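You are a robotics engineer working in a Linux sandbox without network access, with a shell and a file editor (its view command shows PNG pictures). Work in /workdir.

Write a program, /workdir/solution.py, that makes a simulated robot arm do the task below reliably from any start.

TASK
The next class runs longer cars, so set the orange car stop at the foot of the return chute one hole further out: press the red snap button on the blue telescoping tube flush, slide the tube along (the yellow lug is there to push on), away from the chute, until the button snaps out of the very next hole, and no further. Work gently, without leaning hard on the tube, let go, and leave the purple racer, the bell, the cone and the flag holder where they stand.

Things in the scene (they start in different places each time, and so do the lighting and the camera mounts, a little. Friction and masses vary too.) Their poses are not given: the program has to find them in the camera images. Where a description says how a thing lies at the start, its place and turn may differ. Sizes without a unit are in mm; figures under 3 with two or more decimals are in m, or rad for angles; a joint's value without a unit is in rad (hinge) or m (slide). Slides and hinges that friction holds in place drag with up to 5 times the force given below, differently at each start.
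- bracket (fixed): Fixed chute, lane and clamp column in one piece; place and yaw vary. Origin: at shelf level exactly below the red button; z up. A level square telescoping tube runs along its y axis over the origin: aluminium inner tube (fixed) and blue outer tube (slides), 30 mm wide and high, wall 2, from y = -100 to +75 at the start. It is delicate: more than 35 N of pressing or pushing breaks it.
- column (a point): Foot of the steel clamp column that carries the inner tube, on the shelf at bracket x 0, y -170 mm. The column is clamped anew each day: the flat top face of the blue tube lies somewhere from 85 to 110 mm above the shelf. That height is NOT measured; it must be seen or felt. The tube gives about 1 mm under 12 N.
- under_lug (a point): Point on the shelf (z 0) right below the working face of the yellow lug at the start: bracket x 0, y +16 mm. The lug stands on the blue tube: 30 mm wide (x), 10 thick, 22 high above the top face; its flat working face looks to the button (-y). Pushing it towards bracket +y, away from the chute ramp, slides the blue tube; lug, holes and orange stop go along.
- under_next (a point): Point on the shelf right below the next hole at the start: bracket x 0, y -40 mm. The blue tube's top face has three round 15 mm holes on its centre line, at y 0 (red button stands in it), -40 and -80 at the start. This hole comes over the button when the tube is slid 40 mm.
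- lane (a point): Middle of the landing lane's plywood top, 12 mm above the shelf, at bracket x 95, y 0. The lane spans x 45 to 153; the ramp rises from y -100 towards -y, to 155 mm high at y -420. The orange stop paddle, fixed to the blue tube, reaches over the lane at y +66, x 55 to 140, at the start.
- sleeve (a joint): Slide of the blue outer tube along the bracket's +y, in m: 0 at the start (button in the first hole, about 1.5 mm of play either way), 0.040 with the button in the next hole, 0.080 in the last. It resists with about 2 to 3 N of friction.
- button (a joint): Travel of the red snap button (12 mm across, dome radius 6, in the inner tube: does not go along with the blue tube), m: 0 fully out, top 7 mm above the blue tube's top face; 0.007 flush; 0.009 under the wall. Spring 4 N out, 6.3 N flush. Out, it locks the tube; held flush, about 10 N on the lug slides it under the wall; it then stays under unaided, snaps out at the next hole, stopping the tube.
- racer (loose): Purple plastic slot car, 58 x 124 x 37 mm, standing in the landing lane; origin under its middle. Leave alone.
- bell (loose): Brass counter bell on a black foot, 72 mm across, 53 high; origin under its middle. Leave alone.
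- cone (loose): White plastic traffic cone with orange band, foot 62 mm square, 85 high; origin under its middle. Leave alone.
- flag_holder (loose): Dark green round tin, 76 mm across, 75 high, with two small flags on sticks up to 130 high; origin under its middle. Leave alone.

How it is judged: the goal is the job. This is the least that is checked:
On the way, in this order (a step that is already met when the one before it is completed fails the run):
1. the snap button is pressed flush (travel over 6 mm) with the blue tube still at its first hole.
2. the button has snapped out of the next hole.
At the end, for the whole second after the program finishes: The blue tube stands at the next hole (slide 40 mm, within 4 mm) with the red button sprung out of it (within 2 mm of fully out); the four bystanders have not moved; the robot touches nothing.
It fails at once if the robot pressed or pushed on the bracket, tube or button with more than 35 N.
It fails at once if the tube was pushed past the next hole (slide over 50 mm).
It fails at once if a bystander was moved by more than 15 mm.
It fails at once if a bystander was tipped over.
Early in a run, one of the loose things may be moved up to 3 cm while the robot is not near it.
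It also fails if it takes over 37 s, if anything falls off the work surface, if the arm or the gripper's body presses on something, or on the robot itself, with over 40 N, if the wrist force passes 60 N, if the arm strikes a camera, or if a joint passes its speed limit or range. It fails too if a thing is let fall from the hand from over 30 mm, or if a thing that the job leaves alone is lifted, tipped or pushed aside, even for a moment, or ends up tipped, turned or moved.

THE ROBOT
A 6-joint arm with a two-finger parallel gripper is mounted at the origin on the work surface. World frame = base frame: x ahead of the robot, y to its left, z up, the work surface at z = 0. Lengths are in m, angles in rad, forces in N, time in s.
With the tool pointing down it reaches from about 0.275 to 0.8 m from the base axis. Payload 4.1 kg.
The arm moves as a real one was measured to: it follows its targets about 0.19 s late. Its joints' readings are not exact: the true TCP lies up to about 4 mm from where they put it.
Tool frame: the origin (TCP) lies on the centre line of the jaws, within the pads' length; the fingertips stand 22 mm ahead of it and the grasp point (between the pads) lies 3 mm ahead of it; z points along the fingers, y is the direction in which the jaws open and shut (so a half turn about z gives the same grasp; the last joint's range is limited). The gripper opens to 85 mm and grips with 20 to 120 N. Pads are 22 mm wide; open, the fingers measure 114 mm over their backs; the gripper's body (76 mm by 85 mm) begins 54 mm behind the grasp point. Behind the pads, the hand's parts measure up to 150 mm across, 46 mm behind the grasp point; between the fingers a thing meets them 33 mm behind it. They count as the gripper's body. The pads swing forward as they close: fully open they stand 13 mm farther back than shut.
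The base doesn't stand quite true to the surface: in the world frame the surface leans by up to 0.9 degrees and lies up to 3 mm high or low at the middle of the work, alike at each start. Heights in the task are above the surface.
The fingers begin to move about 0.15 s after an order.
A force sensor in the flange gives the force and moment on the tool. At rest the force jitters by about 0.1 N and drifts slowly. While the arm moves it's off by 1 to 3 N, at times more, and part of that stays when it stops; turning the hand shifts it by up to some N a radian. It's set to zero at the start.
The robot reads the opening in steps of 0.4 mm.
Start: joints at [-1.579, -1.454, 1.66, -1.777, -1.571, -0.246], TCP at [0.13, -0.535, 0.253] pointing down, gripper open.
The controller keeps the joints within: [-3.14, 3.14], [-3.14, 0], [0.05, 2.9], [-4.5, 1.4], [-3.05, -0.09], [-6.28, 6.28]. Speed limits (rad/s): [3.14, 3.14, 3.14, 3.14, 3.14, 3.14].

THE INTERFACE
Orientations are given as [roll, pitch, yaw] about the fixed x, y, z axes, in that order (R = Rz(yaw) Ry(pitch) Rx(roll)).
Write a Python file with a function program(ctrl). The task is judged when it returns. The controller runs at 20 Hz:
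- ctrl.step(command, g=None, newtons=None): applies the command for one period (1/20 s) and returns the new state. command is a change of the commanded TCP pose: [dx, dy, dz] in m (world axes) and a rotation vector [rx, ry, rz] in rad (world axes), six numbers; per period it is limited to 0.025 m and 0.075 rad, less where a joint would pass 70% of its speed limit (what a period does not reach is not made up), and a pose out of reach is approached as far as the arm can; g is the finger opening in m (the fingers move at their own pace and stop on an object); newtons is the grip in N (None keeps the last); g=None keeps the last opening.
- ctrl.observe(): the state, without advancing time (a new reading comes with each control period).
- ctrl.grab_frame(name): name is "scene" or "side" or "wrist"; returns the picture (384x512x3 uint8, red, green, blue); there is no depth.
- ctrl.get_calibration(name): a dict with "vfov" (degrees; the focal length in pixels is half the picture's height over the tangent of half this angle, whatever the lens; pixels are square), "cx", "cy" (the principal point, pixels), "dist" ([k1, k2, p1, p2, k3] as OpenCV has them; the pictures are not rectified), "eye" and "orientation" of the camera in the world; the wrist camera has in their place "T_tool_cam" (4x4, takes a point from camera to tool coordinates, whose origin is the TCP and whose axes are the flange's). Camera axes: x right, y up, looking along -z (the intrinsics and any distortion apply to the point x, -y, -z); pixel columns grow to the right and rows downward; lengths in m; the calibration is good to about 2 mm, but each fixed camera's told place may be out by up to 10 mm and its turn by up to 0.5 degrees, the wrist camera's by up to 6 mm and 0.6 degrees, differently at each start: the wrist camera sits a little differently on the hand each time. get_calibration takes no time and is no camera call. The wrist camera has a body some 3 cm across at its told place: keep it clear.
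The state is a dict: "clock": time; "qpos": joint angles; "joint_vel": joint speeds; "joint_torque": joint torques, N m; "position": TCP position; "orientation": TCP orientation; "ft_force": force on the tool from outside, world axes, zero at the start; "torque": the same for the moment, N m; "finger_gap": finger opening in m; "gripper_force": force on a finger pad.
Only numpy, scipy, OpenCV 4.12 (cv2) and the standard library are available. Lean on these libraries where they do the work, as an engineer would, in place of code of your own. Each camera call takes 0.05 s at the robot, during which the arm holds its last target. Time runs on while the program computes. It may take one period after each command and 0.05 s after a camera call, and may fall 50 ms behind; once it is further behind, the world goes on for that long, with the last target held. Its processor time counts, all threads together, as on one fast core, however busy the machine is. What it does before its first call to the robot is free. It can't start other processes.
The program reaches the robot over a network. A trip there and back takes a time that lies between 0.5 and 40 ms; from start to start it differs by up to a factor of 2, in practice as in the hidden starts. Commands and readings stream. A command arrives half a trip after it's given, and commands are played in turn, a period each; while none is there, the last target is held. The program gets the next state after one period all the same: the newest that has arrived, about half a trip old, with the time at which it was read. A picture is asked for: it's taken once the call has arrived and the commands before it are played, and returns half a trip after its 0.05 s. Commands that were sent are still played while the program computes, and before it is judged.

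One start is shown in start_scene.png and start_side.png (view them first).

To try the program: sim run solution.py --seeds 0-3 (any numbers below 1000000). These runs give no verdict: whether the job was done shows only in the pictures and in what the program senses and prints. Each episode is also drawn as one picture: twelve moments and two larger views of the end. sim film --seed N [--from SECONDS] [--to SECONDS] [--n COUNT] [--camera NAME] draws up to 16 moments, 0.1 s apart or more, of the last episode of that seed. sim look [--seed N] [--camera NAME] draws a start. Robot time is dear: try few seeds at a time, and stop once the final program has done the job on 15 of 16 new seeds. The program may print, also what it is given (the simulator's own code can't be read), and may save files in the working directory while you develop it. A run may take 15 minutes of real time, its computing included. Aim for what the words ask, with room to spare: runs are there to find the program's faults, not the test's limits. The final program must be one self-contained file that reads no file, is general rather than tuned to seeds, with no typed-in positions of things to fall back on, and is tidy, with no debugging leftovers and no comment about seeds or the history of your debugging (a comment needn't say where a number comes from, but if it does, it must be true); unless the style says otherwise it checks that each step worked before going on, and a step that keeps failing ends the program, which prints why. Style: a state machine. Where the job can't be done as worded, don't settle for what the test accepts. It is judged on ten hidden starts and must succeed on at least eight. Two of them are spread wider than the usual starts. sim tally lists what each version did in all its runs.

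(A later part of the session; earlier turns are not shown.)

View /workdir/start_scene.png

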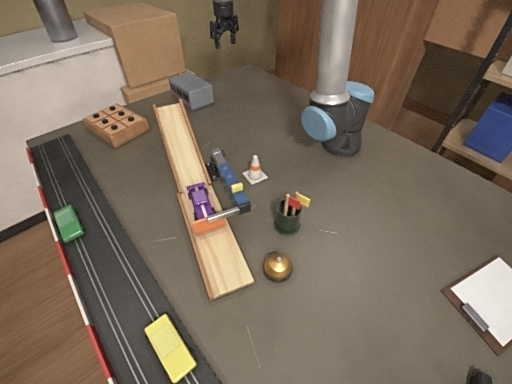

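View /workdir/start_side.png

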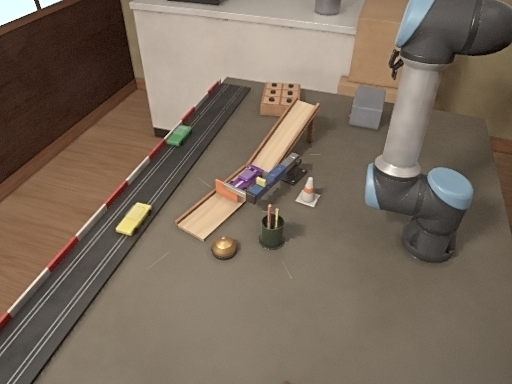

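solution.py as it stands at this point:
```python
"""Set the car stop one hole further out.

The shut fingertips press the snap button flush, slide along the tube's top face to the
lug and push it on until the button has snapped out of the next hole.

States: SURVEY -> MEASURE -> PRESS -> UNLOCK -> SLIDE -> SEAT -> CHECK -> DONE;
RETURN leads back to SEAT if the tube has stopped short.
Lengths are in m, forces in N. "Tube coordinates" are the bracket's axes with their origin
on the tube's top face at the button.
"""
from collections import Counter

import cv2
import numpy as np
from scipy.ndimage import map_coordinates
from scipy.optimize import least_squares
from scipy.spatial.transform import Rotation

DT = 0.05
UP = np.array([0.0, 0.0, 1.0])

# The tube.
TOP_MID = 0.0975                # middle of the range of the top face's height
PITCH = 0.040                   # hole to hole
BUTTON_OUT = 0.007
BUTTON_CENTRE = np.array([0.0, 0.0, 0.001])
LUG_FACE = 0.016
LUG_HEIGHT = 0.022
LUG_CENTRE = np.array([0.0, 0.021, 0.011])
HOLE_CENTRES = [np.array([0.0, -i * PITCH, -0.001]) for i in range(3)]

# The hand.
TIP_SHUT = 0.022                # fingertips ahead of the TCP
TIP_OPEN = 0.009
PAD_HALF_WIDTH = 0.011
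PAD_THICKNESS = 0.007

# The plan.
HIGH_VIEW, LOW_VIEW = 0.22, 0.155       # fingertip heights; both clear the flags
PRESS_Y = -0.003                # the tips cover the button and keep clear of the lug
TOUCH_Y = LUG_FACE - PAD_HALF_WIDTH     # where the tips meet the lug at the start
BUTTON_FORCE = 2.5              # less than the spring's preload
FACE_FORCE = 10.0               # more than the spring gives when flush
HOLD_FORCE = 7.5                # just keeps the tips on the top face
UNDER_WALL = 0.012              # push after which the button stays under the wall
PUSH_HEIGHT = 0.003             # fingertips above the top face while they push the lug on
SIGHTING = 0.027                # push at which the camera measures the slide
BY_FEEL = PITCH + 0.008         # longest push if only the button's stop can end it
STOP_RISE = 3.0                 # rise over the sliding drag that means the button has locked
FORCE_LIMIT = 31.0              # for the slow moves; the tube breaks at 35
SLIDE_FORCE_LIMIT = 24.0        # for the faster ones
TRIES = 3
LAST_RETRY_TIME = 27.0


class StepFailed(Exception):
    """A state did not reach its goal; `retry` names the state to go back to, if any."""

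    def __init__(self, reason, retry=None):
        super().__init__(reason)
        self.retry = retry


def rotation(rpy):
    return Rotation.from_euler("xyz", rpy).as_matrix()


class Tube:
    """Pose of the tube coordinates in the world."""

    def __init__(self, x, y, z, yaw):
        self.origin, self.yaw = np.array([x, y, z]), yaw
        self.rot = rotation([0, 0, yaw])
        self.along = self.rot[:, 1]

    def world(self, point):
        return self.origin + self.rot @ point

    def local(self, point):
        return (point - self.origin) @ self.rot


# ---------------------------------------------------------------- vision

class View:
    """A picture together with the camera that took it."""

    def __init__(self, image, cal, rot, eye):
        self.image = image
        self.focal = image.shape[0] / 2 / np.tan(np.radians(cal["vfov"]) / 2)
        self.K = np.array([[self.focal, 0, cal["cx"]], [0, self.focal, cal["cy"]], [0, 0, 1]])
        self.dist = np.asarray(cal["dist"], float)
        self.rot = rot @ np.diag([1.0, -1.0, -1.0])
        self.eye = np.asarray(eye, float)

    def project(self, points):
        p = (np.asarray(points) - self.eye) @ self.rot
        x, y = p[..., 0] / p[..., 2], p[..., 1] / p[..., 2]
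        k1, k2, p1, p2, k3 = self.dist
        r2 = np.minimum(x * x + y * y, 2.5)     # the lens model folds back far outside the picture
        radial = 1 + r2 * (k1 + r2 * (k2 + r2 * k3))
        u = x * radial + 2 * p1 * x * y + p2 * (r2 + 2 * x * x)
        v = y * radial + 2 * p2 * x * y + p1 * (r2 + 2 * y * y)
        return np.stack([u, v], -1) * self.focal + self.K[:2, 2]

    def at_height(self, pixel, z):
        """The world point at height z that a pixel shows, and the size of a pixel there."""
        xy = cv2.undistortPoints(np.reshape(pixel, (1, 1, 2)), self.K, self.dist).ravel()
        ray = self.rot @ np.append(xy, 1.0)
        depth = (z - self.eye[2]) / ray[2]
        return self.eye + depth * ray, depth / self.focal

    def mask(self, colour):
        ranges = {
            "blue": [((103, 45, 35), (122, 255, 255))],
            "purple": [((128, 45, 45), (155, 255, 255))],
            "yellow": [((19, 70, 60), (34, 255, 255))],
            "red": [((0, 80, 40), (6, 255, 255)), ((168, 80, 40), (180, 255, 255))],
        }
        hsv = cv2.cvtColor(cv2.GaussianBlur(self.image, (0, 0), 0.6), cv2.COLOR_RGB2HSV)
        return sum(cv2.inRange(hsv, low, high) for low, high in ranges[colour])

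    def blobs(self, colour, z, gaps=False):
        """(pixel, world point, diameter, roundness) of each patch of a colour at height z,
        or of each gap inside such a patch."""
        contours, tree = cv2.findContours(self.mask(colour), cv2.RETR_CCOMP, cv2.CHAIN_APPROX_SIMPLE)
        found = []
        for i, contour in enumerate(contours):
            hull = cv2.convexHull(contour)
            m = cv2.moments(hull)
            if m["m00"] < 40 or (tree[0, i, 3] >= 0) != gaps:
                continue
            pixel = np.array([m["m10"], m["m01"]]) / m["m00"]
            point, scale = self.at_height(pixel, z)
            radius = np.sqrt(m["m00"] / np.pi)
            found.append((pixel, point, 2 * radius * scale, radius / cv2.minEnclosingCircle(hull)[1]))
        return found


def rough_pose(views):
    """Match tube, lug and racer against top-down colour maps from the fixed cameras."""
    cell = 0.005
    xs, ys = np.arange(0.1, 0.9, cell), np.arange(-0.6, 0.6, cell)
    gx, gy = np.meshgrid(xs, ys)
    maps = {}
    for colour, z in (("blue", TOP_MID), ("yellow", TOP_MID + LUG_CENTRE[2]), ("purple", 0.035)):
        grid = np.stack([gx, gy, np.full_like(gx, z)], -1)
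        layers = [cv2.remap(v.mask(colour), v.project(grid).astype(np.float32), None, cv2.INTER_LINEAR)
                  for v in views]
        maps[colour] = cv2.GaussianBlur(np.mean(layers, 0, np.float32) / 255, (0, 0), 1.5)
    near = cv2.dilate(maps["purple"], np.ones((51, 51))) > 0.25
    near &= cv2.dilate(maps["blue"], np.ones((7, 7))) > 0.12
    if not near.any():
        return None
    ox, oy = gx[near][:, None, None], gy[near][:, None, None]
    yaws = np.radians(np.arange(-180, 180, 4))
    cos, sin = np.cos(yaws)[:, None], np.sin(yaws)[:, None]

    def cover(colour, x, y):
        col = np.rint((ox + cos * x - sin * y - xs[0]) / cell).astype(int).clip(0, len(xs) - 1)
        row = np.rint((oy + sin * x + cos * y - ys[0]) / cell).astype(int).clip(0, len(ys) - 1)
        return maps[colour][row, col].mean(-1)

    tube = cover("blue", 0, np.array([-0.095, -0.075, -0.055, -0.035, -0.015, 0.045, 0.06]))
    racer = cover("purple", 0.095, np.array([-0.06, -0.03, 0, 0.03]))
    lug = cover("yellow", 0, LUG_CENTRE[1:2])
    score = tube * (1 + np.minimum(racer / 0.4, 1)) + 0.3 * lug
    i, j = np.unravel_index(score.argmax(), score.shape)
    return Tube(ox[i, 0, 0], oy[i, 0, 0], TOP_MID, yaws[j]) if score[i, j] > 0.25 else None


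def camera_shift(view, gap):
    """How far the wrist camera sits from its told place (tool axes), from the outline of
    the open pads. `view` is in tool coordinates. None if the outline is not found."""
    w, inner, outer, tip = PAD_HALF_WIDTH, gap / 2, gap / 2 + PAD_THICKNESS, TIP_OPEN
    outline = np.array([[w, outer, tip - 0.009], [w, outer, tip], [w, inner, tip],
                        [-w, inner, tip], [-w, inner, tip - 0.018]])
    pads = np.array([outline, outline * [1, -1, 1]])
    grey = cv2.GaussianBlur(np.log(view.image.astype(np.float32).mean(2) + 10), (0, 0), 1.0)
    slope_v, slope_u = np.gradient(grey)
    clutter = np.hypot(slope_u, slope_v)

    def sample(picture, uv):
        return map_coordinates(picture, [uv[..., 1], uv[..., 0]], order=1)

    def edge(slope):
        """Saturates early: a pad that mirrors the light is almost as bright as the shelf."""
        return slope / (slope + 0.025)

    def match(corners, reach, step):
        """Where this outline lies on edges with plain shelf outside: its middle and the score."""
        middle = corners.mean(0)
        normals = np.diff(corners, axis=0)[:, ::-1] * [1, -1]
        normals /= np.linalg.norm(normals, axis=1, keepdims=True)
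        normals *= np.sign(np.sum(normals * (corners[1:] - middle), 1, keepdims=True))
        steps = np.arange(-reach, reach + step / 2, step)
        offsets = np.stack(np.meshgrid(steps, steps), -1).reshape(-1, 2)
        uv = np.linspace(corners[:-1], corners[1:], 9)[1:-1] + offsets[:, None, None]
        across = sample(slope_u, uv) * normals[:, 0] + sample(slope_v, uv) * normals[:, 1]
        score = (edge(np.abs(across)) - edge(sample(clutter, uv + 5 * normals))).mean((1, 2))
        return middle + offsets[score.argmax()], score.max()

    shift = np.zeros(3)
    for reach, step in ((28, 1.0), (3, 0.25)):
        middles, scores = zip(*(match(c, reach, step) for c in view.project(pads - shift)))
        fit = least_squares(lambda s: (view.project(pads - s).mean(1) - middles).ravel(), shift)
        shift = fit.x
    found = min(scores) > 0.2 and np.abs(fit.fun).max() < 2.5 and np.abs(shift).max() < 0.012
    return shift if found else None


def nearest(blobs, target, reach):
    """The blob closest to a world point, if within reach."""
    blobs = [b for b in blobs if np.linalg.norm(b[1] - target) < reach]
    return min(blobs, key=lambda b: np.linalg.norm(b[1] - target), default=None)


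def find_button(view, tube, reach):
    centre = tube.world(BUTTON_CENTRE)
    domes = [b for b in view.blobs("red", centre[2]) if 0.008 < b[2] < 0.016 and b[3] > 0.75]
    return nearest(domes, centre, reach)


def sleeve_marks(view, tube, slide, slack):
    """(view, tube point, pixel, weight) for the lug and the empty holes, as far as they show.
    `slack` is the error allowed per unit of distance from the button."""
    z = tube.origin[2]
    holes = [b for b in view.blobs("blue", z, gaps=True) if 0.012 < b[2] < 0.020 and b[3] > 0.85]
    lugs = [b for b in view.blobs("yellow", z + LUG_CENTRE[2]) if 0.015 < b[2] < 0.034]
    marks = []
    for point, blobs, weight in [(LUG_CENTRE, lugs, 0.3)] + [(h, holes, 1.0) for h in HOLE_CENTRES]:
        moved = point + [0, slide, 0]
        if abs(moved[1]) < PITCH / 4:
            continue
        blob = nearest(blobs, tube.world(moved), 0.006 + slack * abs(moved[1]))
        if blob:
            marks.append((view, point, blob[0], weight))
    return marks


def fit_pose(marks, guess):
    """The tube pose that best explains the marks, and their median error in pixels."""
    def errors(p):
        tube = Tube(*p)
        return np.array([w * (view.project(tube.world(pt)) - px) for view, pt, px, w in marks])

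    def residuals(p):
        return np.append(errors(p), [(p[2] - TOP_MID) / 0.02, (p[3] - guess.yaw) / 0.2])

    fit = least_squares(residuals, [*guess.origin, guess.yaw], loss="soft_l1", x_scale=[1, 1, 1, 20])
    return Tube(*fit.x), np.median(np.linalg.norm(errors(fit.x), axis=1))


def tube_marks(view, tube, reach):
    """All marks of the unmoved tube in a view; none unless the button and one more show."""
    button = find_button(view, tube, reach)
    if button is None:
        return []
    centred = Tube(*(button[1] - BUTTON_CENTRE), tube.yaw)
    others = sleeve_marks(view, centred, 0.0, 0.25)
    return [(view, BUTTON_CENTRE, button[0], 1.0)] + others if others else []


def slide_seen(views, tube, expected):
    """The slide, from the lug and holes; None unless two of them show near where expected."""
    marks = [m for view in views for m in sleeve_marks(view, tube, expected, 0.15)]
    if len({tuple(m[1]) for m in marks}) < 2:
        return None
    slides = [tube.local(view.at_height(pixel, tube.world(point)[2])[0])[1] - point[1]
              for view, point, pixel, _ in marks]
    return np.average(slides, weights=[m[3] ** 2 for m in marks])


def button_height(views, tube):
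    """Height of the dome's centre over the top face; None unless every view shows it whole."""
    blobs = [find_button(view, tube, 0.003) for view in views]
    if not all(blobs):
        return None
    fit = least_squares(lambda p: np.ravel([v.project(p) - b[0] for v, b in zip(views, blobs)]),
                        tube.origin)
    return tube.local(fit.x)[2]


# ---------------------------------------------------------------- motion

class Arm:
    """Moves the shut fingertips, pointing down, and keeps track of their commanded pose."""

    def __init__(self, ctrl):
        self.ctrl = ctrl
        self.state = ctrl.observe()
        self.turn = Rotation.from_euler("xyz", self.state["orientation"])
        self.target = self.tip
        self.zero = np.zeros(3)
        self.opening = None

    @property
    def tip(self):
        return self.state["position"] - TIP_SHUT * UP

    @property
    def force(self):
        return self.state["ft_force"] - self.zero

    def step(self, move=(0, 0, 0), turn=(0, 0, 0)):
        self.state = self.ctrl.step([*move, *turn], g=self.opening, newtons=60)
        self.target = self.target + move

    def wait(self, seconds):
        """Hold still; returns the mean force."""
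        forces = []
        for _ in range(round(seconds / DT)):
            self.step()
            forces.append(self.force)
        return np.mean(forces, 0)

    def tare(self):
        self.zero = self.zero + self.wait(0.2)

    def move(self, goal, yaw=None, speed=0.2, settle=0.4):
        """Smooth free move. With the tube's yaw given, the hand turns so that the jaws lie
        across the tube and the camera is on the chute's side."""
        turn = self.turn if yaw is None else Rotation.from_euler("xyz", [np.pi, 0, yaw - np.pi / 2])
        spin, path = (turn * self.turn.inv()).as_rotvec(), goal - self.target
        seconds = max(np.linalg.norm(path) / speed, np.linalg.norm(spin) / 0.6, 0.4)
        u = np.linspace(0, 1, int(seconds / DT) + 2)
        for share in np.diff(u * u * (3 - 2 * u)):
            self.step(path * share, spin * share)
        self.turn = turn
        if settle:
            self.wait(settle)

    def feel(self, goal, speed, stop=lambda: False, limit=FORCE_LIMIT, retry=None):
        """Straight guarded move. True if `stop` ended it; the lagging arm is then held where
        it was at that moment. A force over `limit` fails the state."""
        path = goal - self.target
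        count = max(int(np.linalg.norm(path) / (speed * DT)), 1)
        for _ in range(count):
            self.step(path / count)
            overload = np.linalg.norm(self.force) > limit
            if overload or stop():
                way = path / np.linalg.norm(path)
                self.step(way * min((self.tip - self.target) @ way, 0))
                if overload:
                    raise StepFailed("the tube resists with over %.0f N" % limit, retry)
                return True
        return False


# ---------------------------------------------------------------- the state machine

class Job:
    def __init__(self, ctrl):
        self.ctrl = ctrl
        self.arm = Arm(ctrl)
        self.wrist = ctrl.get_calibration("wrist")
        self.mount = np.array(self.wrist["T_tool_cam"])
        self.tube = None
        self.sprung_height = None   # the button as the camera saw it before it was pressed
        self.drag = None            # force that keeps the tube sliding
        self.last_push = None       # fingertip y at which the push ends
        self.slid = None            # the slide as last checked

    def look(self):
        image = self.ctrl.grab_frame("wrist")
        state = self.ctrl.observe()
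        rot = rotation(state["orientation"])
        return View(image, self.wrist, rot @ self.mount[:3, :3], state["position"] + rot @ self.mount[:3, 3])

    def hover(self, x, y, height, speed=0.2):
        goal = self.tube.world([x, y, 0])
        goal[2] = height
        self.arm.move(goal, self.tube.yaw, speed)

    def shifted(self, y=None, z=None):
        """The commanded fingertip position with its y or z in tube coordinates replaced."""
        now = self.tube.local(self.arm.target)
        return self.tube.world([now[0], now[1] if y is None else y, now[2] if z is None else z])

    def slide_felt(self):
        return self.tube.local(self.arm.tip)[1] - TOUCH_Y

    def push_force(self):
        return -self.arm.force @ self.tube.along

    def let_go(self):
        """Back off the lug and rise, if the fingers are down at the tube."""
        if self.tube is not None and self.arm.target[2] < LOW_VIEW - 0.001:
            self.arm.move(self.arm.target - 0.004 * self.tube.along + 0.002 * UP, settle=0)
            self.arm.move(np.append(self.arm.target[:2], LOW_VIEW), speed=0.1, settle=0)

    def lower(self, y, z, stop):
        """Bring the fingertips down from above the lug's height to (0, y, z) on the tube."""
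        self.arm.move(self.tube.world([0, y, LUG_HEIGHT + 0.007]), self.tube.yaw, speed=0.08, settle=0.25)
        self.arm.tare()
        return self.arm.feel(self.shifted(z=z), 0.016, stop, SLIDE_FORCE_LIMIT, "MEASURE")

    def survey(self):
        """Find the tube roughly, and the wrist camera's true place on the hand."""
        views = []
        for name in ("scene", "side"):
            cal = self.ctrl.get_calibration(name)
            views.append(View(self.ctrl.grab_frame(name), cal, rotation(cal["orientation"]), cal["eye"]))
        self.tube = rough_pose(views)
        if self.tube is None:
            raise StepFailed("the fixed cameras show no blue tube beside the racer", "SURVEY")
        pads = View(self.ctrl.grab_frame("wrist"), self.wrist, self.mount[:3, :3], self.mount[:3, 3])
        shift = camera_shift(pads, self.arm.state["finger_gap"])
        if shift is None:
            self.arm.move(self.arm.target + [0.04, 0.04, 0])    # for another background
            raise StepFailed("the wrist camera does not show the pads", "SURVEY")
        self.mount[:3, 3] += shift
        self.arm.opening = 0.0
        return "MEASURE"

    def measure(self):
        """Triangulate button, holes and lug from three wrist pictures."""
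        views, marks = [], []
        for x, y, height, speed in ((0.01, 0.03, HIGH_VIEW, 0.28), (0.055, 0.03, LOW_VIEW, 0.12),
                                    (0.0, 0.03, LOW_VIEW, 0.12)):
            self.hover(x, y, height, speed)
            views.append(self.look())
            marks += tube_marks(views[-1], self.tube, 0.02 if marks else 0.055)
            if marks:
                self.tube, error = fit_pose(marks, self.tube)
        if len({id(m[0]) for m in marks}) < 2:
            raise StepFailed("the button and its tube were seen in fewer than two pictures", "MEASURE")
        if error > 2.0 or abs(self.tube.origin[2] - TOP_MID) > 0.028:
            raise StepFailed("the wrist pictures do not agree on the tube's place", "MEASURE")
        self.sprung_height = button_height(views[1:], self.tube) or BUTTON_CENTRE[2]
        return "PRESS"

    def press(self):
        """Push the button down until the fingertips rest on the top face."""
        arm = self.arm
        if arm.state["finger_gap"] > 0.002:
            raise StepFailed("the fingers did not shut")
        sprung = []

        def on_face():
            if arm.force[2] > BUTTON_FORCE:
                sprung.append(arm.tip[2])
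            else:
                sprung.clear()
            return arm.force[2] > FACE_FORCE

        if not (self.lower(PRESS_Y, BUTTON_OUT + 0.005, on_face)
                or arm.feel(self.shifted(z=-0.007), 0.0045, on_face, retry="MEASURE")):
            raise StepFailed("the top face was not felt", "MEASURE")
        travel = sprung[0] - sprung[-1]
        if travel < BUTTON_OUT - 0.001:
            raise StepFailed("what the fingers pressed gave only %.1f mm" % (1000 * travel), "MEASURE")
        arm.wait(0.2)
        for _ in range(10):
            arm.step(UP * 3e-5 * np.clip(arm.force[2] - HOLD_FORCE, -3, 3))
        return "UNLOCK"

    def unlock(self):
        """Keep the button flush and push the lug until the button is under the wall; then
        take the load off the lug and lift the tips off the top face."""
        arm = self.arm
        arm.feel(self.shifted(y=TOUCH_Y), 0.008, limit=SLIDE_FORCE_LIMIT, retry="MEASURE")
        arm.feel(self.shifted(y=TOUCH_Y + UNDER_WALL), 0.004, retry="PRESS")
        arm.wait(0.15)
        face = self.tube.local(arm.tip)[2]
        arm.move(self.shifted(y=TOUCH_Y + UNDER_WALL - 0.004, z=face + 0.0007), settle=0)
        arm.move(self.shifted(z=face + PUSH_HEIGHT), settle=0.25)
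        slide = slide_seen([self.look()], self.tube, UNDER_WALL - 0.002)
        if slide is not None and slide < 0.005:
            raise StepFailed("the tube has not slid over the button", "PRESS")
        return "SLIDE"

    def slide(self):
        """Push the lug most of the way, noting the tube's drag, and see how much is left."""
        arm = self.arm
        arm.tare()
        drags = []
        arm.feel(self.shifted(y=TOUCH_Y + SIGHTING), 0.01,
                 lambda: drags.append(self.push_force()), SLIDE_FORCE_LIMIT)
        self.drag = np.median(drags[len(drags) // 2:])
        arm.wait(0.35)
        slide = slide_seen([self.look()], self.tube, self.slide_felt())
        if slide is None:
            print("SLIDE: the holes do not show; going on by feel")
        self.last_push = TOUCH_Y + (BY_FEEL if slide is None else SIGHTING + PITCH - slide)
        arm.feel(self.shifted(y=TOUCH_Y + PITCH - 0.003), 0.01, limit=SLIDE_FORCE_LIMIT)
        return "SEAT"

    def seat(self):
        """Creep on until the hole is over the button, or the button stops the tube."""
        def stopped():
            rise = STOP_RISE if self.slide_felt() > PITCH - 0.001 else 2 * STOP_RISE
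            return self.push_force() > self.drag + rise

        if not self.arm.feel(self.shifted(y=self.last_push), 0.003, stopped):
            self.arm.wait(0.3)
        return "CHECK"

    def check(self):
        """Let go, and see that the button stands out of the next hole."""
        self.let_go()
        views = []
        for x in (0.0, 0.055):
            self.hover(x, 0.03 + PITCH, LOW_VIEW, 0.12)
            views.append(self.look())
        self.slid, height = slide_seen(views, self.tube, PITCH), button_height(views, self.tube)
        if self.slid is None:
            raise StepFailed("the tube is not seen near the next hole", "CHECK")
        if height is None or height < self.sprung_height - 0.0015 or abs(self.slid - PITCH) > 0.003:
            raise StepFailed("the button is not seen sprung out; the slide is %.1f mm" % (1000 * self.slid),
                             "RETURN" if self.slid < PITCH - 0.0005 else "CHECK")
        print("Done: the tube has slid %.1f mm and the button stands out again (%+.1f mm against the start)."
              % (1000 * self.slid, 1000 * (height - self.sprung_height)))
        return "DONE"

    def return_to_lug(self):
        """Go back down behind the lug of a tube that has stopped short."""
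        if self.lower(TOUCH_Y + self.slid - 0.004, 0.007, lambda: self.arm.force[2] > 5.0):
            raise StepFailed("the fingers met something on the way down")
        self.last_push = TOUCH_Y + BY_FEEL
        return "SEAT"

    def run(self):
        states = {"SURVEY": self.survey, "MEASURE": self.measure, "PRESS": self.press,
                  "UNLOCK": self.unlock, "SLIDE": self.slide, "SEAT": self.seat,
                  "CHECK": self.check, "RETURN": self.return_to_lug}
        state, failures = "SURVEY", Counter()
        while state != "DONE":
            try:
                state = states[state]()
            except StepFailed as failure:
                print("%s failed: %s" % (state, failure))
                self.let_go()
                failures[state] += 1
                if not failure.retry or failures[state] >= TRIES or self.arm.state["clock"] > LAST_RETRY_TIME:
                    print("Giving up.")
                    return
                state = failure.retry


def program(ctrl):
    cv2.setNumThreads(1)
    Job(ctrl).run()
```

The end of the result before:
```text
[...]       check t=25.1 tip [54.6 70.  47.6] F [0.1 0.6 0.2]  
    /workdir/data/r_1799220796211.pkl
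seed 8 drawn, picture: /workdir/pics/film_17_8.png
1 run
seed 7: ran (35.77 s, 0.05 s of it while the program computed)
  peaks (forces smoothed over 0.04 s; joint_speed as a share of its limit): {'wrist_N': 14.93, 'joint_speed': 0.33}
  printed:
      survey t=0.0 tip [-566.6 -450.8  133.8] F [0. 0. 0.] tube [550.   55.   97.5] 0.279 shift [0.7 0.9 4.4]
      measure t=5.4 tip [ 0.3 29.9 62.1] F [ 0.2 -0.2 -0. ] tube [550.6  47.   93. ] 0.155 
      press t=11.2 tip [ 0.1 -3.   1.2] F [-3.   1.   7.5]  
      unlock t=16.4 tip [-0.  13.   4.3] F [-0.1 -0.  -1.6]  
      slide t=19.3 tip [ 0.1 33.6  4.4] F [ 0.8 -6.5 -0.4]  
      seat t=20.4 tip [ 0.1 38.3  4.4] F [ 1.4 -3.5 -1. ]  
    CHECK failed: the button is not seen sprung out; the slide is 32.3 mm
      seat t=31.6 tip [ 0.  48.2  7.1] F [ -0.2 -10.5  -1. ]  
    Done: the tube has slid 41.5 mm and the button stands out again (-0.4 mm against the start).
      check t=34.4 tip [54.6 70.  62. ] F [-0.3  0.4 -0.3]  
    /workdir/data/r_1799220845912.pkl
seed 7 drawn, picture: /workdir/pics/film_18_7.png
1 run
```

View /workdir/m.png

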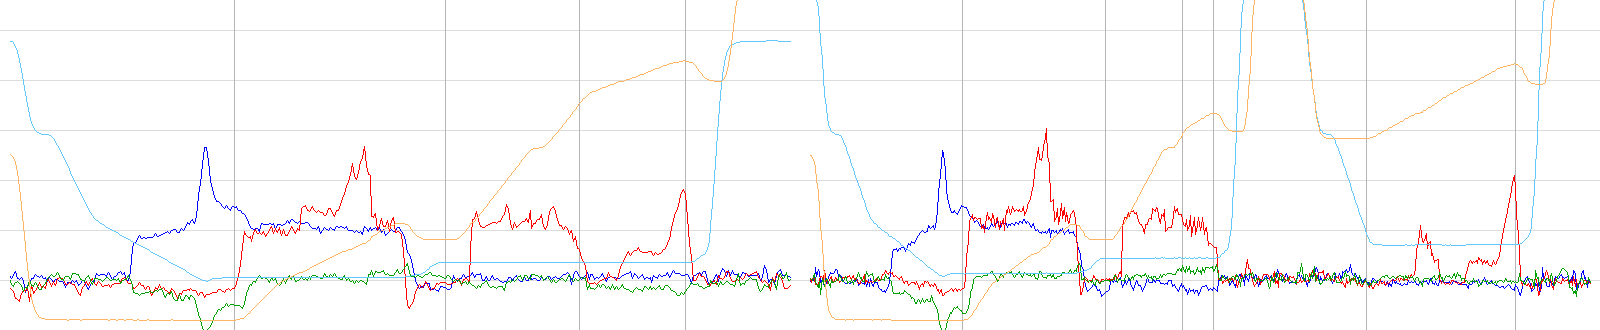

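```bash
cd /workdir; sed -i 's/self.sprung_height - 0.0015/self.sprung_height - 0.002/; s/LAST_RETRY_TIME = 27.0/LAST_RETRY_TIME = 26.0/' solution.py; python3 -m pyflakes solution.py 2>&1 | head -3; sed -n '1,55p;/^class Job/,$p' solution.py; sim run solution.py --seeds 1000-1007
```

```text
"""Set the car stop one hole further out.

The shut fingertips press the snap button flush, slide along the tube's top face to the
lug and push it on until the button has snapped out of the next hole.

States: SURVEY -> MEASURE -> PRESS -> UNLOCK -> SLIDE -> SEAT -> CHECK -> DONE;
RETURN leads back to SEAT if the tube has stopped short.
Lengths are in m, forces in N. "Tube coordinates" are the bracket's axes with their origin
on the tube's top face at the button.
"""
from collections import Counter

import cv2
import numpy as np
from scipy.ndimage import map_coordinates
from scipy.optimize import least_squares
from scipy.spatial.transform import Rotation

DT = 0.05
UP = np.array([0.0, 0.0, 1.0])

# The tube.
TOP_MID = 0.0975                # middle of the range of the top face's height
PITCH = 0.040                   # hole to hole
BUTTON_OUT = 0.007
BUTTON_CENTRE = np.array([0.0, 0.0, 0.001])
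LUG_FACE = 0.016
LUG_HEIGHT = 0.022
LUG_CENTRE = np.array([0.0, 0.021, 0.011])
HOLE_CENTRES = [np.array([0.0, -i * PITCH, -0.001]) for i in range(3)]

# The hand.
TIP_SHUT = 0.022                # fingertips ahead of the TCP
TIP_OPEN = 0.009
PAD_HALF_WIDTH = 0.011
PAD_THICKNESS = 0.007

# The plan.
HIGH_VIEW, LOW_VIEW = 0.22, 0.155       # fingertip heights; both clear the flags
PRESS_Y = -0.003                # the tips cover the button and keep clear of the lug
TOUCH_Y = LUG_FACE - PAD_HALF_WIDTH     # where the tips meet the lug at the start
BUTTON_FORCE = 2.5              # less than the spring's preload
FACE_FORCE = 10.0               # more than the spring gives when flush
HOLD_FORCE = 7.5                # just keeps the tips on the top face
UNDER_WALL = 0.012              # push after which the button stays under the wall
PUSH_HEIGHT = 0.003             # fingertips above the top face while they push the lug on
SIGHTING = 0.027                # push at which the camera measures the slide
BY_FEEL = PITCH + 0.008         # longest push if only the button's stop can end it
STOP_RISE = 3.0                 # rise over the sliding drag that means the button has locked
FORCE_LIMIT = 31.0              # for the slow moves; the tube breaks at 35
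SLIDE_FORCE_LIMIT = 24.0        # for the faster ones
TRIES = 3
LAST_RETRY_TIME = 26.0


class Job:
    def __init__(self, ctrl):
        self.ctrl = ctrl
        self.arm = Arm(ctrl)
        self.wrist = ctrl.get_calibration("wrist")
        self.mount = np.array(self.wrist["T_tool_cam"])
        self.tube = None
        self.sprung_height = None   # the button as the camera saw it before it was pressed
        self.drag = None            # force that keeps the tube sliding
        self.last_push = None       # fingertip y at which the push ends
        self.slid = None            # the slide as last checked

    def look(self):
        image = self.ctrl.grab_frame("wrist")
        state = self.ctrl.observe()
        rot = rotation(state["orientation"])
        return View(image, self.wrist, rot @ self.mount[:3, :3], state["position"] + rot @ self.mount[:3, 3])

    def hover(self, x, y, height, speed=0.2):
        goal = self.tube.world([x, y, 0])
        goal[2] = height
        self.arm.move(goal, self.tube.yaw, speed)

    def shifted(self, y=None, z=None):
        """The commanded fingertip position with its y or z in tube coordinates replaced."""
        now = self.tube.local(self.arm.target)
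        return self.tube.world([now[0], now[1] if y is None else y, now[2] if z is None else z])

    def slide_felt(self):
        return self.tube.local(self.arm.tip)[1] - TOUCH_Y

    def push_force(self):
        return -self.arm.force @ self.tube.along

    def let_go(self):
        """Back off the lug and rise, if the fingers are down at the tube."""
        if self.tube is not None and self.arm.target[2] < LOW_VIEW - 0.001:
            self.arm.move(self.arm.target - 0.004 * self.tube.along + 0.002 * UP, settle=0)
            self.arm.move(np.append(self.arm.target[:2], LOW_VIEW), speed=0.1, settle=0)

    def lower(self, y, z, stop):
        """Bring the fingertips down from above the lug's height to (0, y, z) on the tube."""
        self.arm.move(self.tube.world([0, y, LUG_HEIGHT + 0.007]), self.tube.yaw, speed=0.08, settle=0.25)
        self.arm.tare()
        return self.arm.feel(self.shifted(z=z), 0.016, stop, SLIDE_FORCE_LIMIT, "MEASURE")

    def survey(self):
        """Find the tube roughly, and the wrist camera's true place on the hand."""
        views = []
        for name in ("scene", "side"):
            cal = self.ctrl.get_calibration(name)
            views.append(View(self.ctrl.grab_frame(name), cal, rotation(cal["orientation"]), cal["eye"]))
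        self.tube = rough_pose(views)
        if self.tube is None:
            raise StepFailed("the fixed cameras show no blue tube beside the racer", "SURVEY")
        pads = View(self.ctrl.grab_frame("wrist"), self.wrist, self.mount[:3, :3], self.mount[:3, 3])
        shift = camera_shift(pads, self.arm.state["finger_gap"])
        if shift is None:
            self.arm.move(self.arm.target + [0.04, 0.04, 0])    # for another background
            raise StepFailed("the wrist camera does not show the pads", "SURVEY")
        self.mount[:3, 3] += shift
        self.arm.opening = 0.0
        return "MEASURE"

    def measure(self):
        """Triangulate button, holes and lug from three wrist pictures."""
        views, marks = [], []
        for x, y, height, speed in ((0.01, 0.03, HIGH_VIEW, 0.28), (0.055, 0.03, LOW_VIEW, 0.12),
                                    (0.0, 0.03, LOW_VIEW, 0.12)):
            self.hover(x, y, height, speed)
            views.append(self.look())
            marks += tube_marks(views[-1], self.tube, 0.02 if marks else 0.055)
            if marks:
                self.tube, error = fit_pose(marks, self.tube)
        if len({id(m[0]) for m in marks}) < 2:
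            raise StepFailed("the button and its tube were seen in fewer than two pictures", "MEASURE")
        if error > 2.0 or abs(self.tube.origin[2] - TOP_MID) > 0.028:
            raise StepFailed("the wrist pictures do not agree on the tube's place", "MEASURE")
        self.sprung_height = button_height(views[1:], self.tube) or BUTTON_CENTRE[2]
        return "PRESS"

    def press(self):
        """Push the button down until the fingertips rest on the top face."""
        arm = self.arm
        if arm.state["finger_gap"] > 0.002:
            raise StepFailed("the fingers did not shut")
        sprung = []

        def on_face():
            if arm.force[2] > BUTTON_FORCE:
                sprung.append(arm.tip[2])
            else:
                sprung.clear()
            return arm.force[2] > FACE_FORCE

        if not (self.lower(PRESS_Y, BUTTON_OUT + 0.005, on_face)
                or arm.feel(self.shifted(z=-0.007), 0.0045, on_face, retry="MEASURE")):
            raise StepFailed("the top face was not felt", "MEASURE")
        travel = sprung[0] - sprung[-1]
        if travel < BUTTON_OUT - 0.001:
            raise StepFailed("what the fingers pressed gave only %.1f mm" % (1000 * travel), "MEASURE")
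        arm.wait(0.2)
        for _ in range(10):
            arm.step(UP * 3e-5 * np.clip(arm.force[2] - HOLD_FORCE, -3, 3))
        return "UNLOCK"

    def unlock(self):
        """Keep the button flush and push the lug until the button is under the wall; then
        take the load off the lug and lift the tips off the top face."""
        arm = self.arm
        arm.feel(self.shifted(y=TOUCH_Y), 0.008, limit=SLIDE_FORCE_LIMIT, retry="MEASURE")
        arm.feel(self.shifted(y=TOUCH_Y + UNDER_WALL), 0.004, retry="PRESS")
        arm.wait(0.15)
        face = self.tube.local(arm.tip)[2]
        arm.move(self.shifted(y=TOUCH_Y + UNDER_WALL - 0.004, z=face + 0.0007), settle=0)
        arm.move(self.shifted(z=face + PUSH_HEIGHT), settle=0.25)
        slide = slide_seen([self.look()], self.tube, UNDER_WALL - 0.002)
        if slide is not None and slide < 0.005:
            raise StepFailed("the tube has not slid over the button", "PRESS")
        return "SLIDE"

    def slide(self):
        """Push the lug most of the way, noting the tube's drag, and see how much is left."""
        arm = self.arm
        arm.tare()
        drags = []
        arm.feel(self.shifted(y=TOUCH_Y + SIGHTING), 0.01,
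                 lambda: drags.append(self.push_force()), SLIDE_FORCE_LIMIT)
        self.drag = np.median(drags[len(drags) // 2:])
        arm.wait(0.35)
        slide = slide_seen([self.look()], self.tube, self.slide_felt())
        if slide is None:
            print("SLIDE: the holes do not show; going on by feel")
        self.last_push = TOUCH_Y + (BY_FEEL if slide is None else SIGHTING + PITCH - slide)
        arm.feel(self.shifted(y=TOUCH_Y + PITCH - 0.003), 0.01, limit=SLIDE_FORCE_LIMIT)
        return "SEAT"

    def seat(self):
        """Creep on until the hole is over the button, or the button stops the tube."""
        def stopped():
            rise = STOP_RISE if self.slide_felt() > PITCH - 0.001 else 2 * STOP_RISE
            return self.push_force() > self.drag + rise

        if not self.arm.feel(self.shifted(y=self.last_push), 0.003, stopped):
            self.arm.wait(0.3)
        return "CHECK"

    def check(self):
        """Let go, and see that the button stands out of the next hole."""
        self.let_go()
        views = []
        for x in (0.0, 0.055):
            self.hover(x, 0.03 + PITCH, LOW_VIEW, 0.12)
            views.append(self.look())
        self.slid, height = slide_seen(views, self.tube, PITCH), button_height(views, self.tube)
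        if self.slid is None:
            raise StepFailed("the tube is not seen near the next hole", "CHECK")
        if height is None or height < self.sprung_height - 0.002 or abs(self.slid - PITCH) > 0.003:
            raise StepFailed("the button is not seen sprung out; the slide is %.1f mm" % (1000 * self.slid),
                             "RETURN" if self.slid < PITCH - 0.0005 else "CHECK")
        print("Done: the tube has slid %.1f mm and the button stands out again (%+.1f mm against the start)."
              % (1000 * self.slid, 1000 * (height - self.sprung_height)))
        return "DONE"

    def return_to_lug(self):
        """Go back down behind the lug of a tube that has stopped short."""
        if self.lower(TOUCH_Y + self.slid - 0.004, 0.007, lambda: self.arm.force[2] > 5.0):
            raise StepFailed("the fingers met something on the way down")
        self.last_push = TOUCH_Y + BY_FEEL
        return "SEAT"

    def run(self):
        states = {"SURVEY": self.survey, "MEASURE": self.measure, "PRESS": self.press,
                  "UNLOCK": self.unlock, "SLIDE": self.slide, "SEAT": self.seat,
                  "CHECK": self.check, "RETURN": self.return_to_lug}
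        state, failures = "SURVEY", Counter()
        while state != "DONE":
            try:
                state = states[state]()
            except StepFailed as failure:
                print("%s failed: %s" % (state, failure))
                self.let_go()
                failures[state] += 1
                if not failure.retry or failures[state] >= TRIES or self.arm.state["clock"] > LAST_RETRY_TIME:
                    print("Giving up.")
                    return
                state = failure.retry


def program(ctrl):
    cv2.setNumThreads(1)
    Job(ctrl).run()
seed 1000: ran (26.34 s)
  peaks (forces smoothed over 0.04 s; joint_speed as a share of its limit): {'wrist_N': 19.84, 'joint_speed': 0.43}
  printed:
    Done: the tube has slid 39.7 mm and the button stands out again (-0.2 mm against the start).
seed 1001: ran (26.01 s)
  peaks (forces smoothed over 0.04 s; joint_speed as a share of its limit): {'wrist_N': 26.0, 'joint_speed': 0.3}
  printed:
    Done: the tube has slid 40.1 mm and the button stands out again (+0.2 mm against the start).
seed 1002: ran (25.35 s)
  peaks (forces smoothed over 0.04 s; joint_speed as a share of its limit): {'wrist_N': 19.08, 'joint_speed': 0.36}
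  printed:
    Done: the tube has slid 40.9 mm and the button stands out again (+0.0 mm against the start).
seed 1003: ran (25.84 s)
  peaks (forces smoothed over 0.04 s; joint_speed as a share of its limit): {'wrist_N': 20.44, 'joint_speed': 0.36}
  printed:
    Done: the tube has slid 40.3 mm and the button stands out again (-0.2 mm against the start).
seed 1004: ran (25.22 s)
  peaks (forces smoothed over 0.04 s; joint_speed as a share of its limit): {'wrist_N': 16.94, 'joint_speed': 0.35}
  printed:
    Done: the tube has slid 40.4 mm and the button stands out again (+0.3 mm against the start).
seed 1005: ran (26.05 s, 0.06 s of it while the program computed)
  peaks (forces smoothed over 0.04 s; joint_speed as a share of its limit): {'wrist_N': 18.4, 'joint_speed': 0.39}
  printed:
    Done: the tube has slid 39.9 mm and the button stands out again (-0.2 mm against the start).
seed 1006: ran (26.29 s, 0.05 s of it while the program computed)
  peaks (forces smoothed over 0.04 s; joint_speed as a share of its limit): {'wrist_N': 23.25, 'joint_speed': 0.43}
  printed:
    Done: the tube has slid 40.2 mm and the button stands out again (+0.5 mm against the start).
seed 1007: ran (25.45 s)
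  peaks (forces smoothed over 0.04 s; joint_speed as a share of its limit): {'wrist_N': 16.25, 'joint_speed': 0.36}
  printed:
    Done: the tube has slid 40.2 mm and the button stands out again (+0.5 mm against the start).
seed 1000 drawn, picture: /workdir/pics/film_26_1000.png
seed 1001 drawn, picture: /workdir/pics/film_26_1001.png
seed 1002 drawn, picture: /workdir/pics/film_26_1002.png
seed 1003 drawn, picture: /workdir/pics/film_26_1003.png
seed 1004 drawn, picture: /workdir/pics/film_26_1004.png
seed 1005 drawn, picture: /workdir/pics/film_26_1005.png
seed 1006 drawn, picture: /workdir/pics/film_26_1006.png
seed 1007 drawn, picture: /workdir/pics/film_26_1007.png
8 run
```

```bash
cd /workdir; sim run solution.py --seeds 1008-1015 | grep -v -e drawn -e printed:; sim tally solution.py; python3 -c "
import cv2,glob,numpy as np
fs=sorted(glob.glob('pics/film_*_10[01][0-9].png'),key=lambda f:f[-8:])
w=[];b=[]
for f in fs:
  im=cv2.imread(f); w.append(cv2.resize(im[675:1125,:600],(400,300)))
  b.append(cv2.resize(np.hstack([im[45:210,50:250],im[495:660,950:1150]]),(440,182)))
g=lambda L:np.vstack([np.hstack(L[i:i+4]) for i in range(0,16,4)])
cv2.imwrite('m.png',g(w)); cv2.imwrite('m2.png',g(b))"
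```

View /workdir/m.png

View /workdir/m2.png

```text
seed 1008: ran (25.15 s)
  peaks (forces smoothed over 0.04 s; joint_speed as a share of its limit): {'wrist_N': 16.64, 'joint_speed': 0.35}
    Done: the tube has slid 40.2 mm and the button stands out again (+0.6 mm against the start).
seed 1009: ran (25.64 s)
  peaks (forces smoothed over 0.04 s; joint_speed as a share of its limit): {'wrist_N': 22.17, 'joint_speed': 0.38}
    Done: the tube has slid 40.6 mm and the button stands out again (+1.5 mm against the start).
seed 1010: ran (25.71 s, 0.11 s of it while the program computed)
  peaks (forces smoothed over 0.04 s; joint_speed as a share of its limit): {'wrist_N': 19.74, 'joint_speed': 0.38}
    Done: the tube has slid 39.8 mm and the button stands out again (+0.4 mm against the start).
seed 1011: ran (26.11 s)
  peaks (forces smoothed over 0.04 s; joint_speed as a share of its limit): {'wrist_N': 19.44, 'joint_speed': 0.4}
    Done: the tube has slid 39.8 mm and the button stands out again (+1.1 mm against the start).
seed 1012: ran (25.79 s)
  peaks (forces smoothed over 0.04 s; joint_speed as a share of its limit): {'wrist_N': 18.83, 'joint_speed': 0.36}
    Done: the tube has slid 39.8 mm and the button stands out again (+0.9 mm against the start).
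seed 1013: ran (25.65 s)
  peaks (forces smoothed over 0.04 s; joint_speed as a share of its limit): {'wrist_N': 23.14, 'joint_speed': 0.3}
    Done: the tube has slid 40.2 mm and the button stands out again (+0.4 mm against the start).
seed 1014: ran (25.74 s)
  peaks (forces smoothed over 0.04 s; joint_speed as a share of its limit): {'wrist_N': 18.08, 'joint_speed': 0.39}
    Done: the tube has slid 40.3 mm and the button stands out again (+0.7 mm against the start).
seed 1015: ran (26.58 s)
  peaks (forces smoothed over 0.04 s; joint_speed as a share of its limit): {'wrist_N': 20.95, 'joint_speed': 0.44}
    Done: the tube has slid 40.6 mm and the button stands out again (+0.8 mm against the start).
8 run
version 1, probe0.py: 2 runs, on seeds 0-1; peak wrist force 0 N, highest fall 0 mm, largest shift of a thing to be left alone 0 mm
version 2, probe1.py: 4 runs, on seeds 5-8; peak wrist force 1 N, highest fall 0 mm, largest shift of a thing to be left alone 0 mm
version 3, dev.py: 2 runs, on seeds 5-6; peak wrist force 24 N, highest fall 0 mm, largest shift of a thing to be left alone 0 mm
version 4, dev.py: 4 runs, on seeds 2-5; peak wrist force 24 N, highest fall 0 mm, largest shift of a thing to be left alone 0 mm
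version 5, dev.py: 4 runs, on seeds 0-3; peak wrist force 20 N, highest fall 0 mm, largest shift of a thing to be left alone 0 mm
version 6, devA.py: 1 runs, on seeds 8; peak wrist force 15 N, highest fall 0 mm, largest shift of a thing to be left alone 0 mm
version 7, devB.py: 1 runs, on seeds 7; peak wrist force 15 N, highest fall 0 mm, largest shift of a thing to be left alone 0 mm
version 8, solution.py as it stands: 16 runs, on seeds 1000-1015; peak wrist force 26 N, highest fall 0 mm, largest shift of a thing to be left alone 0 mm
```

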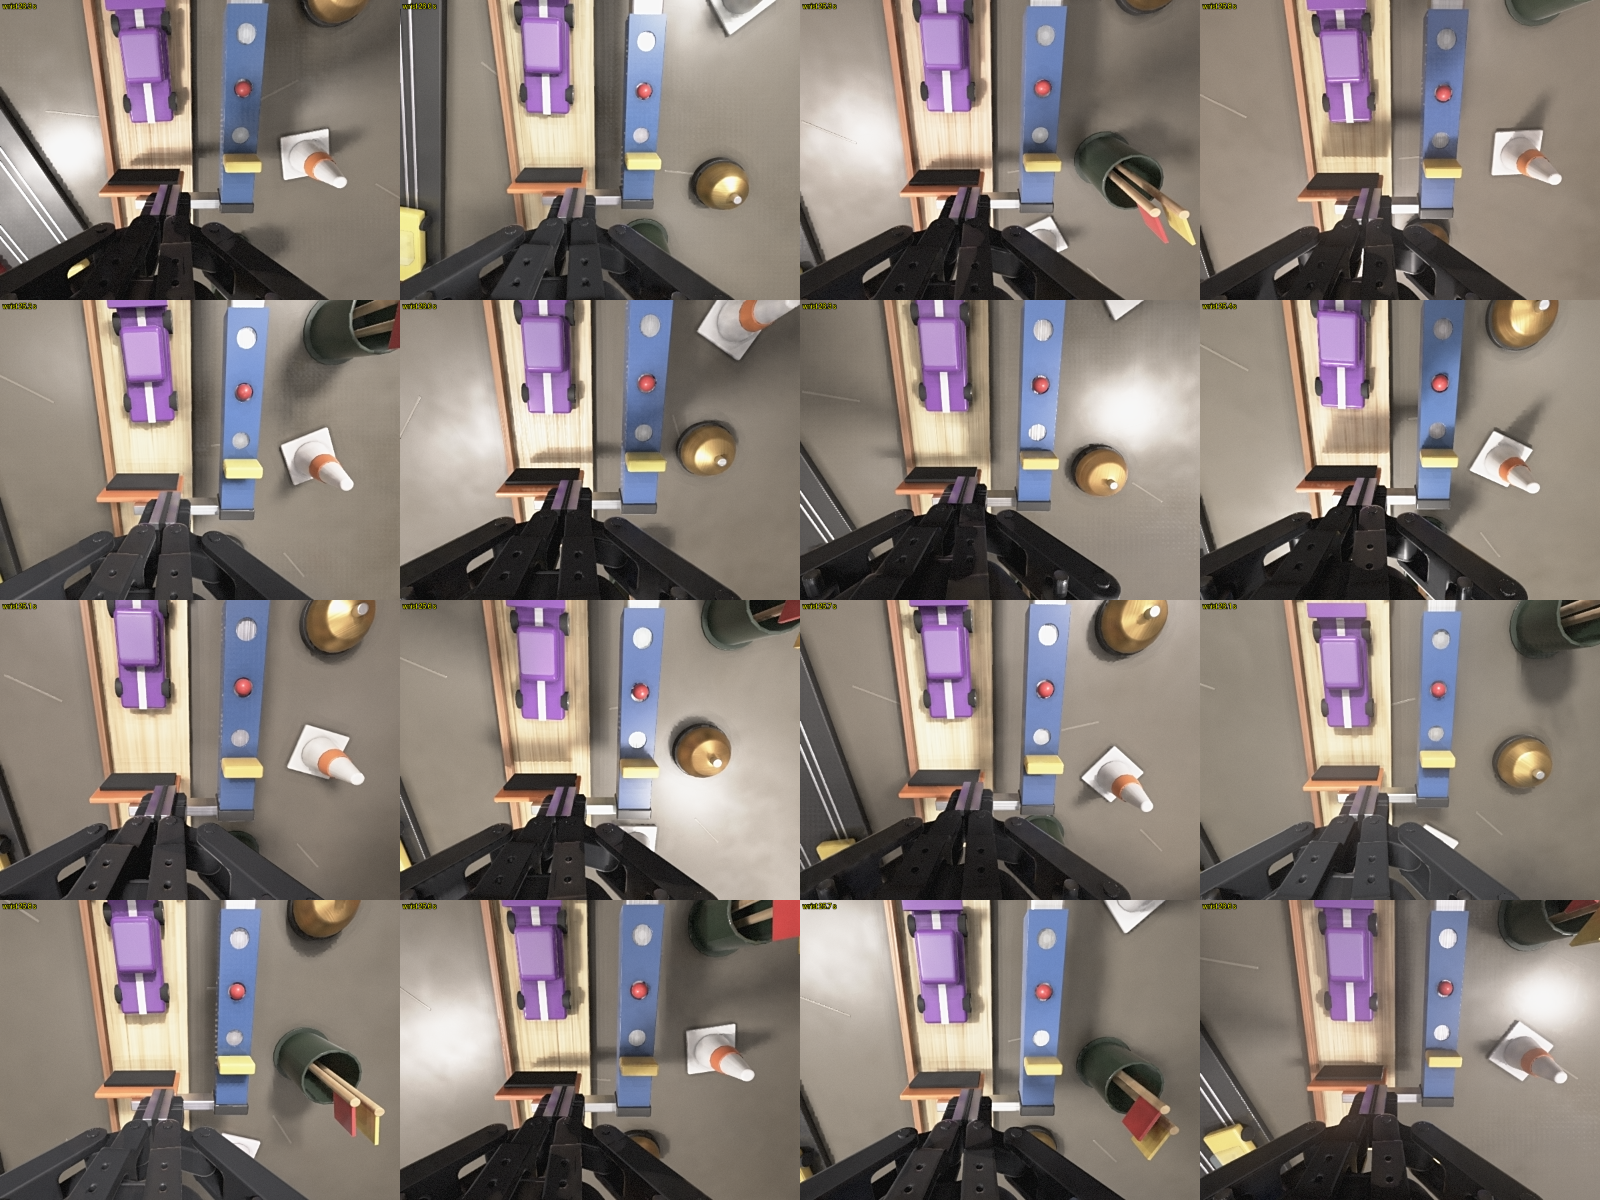

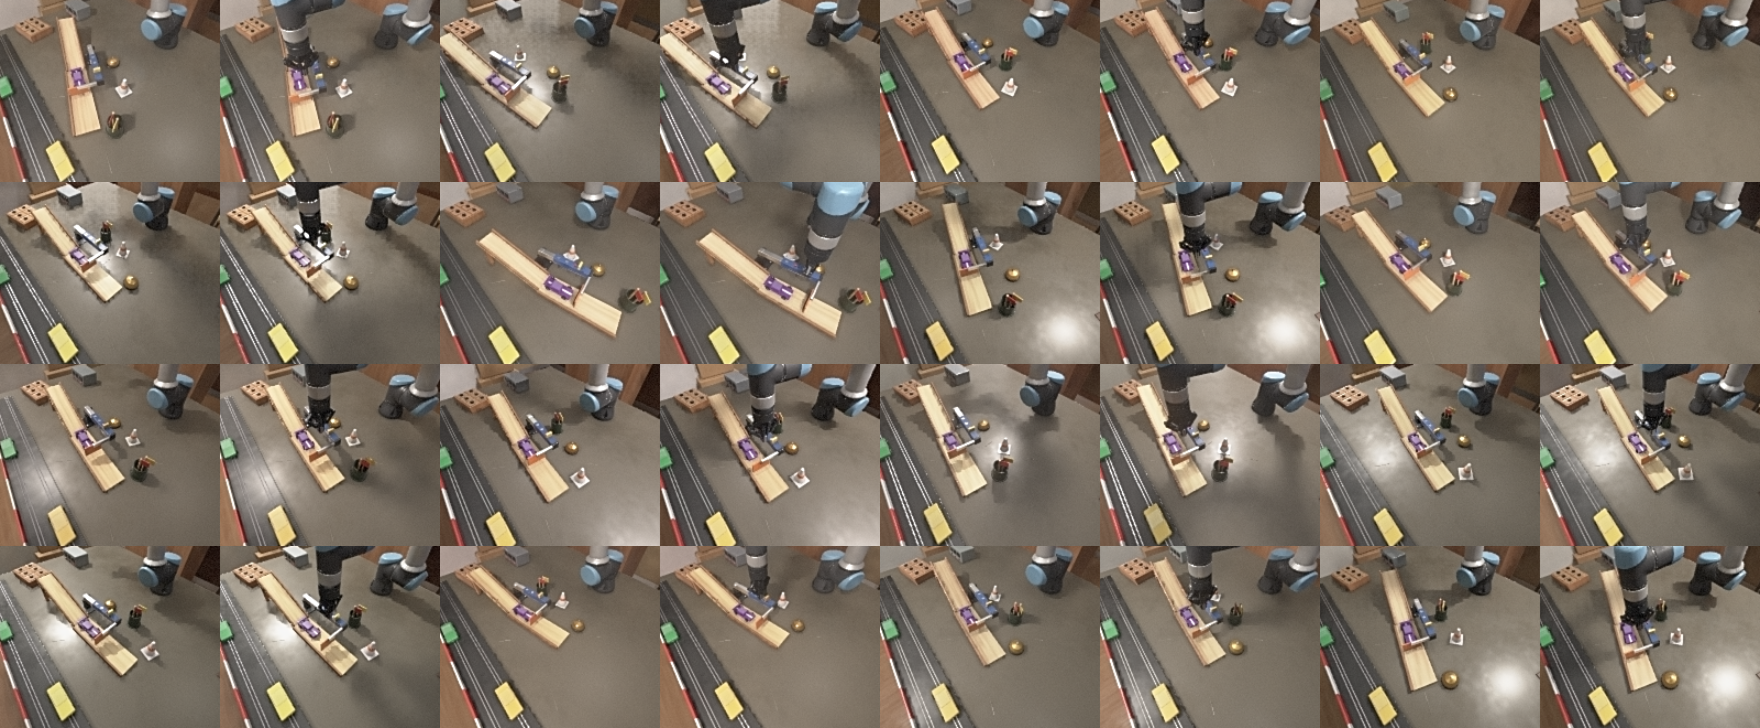

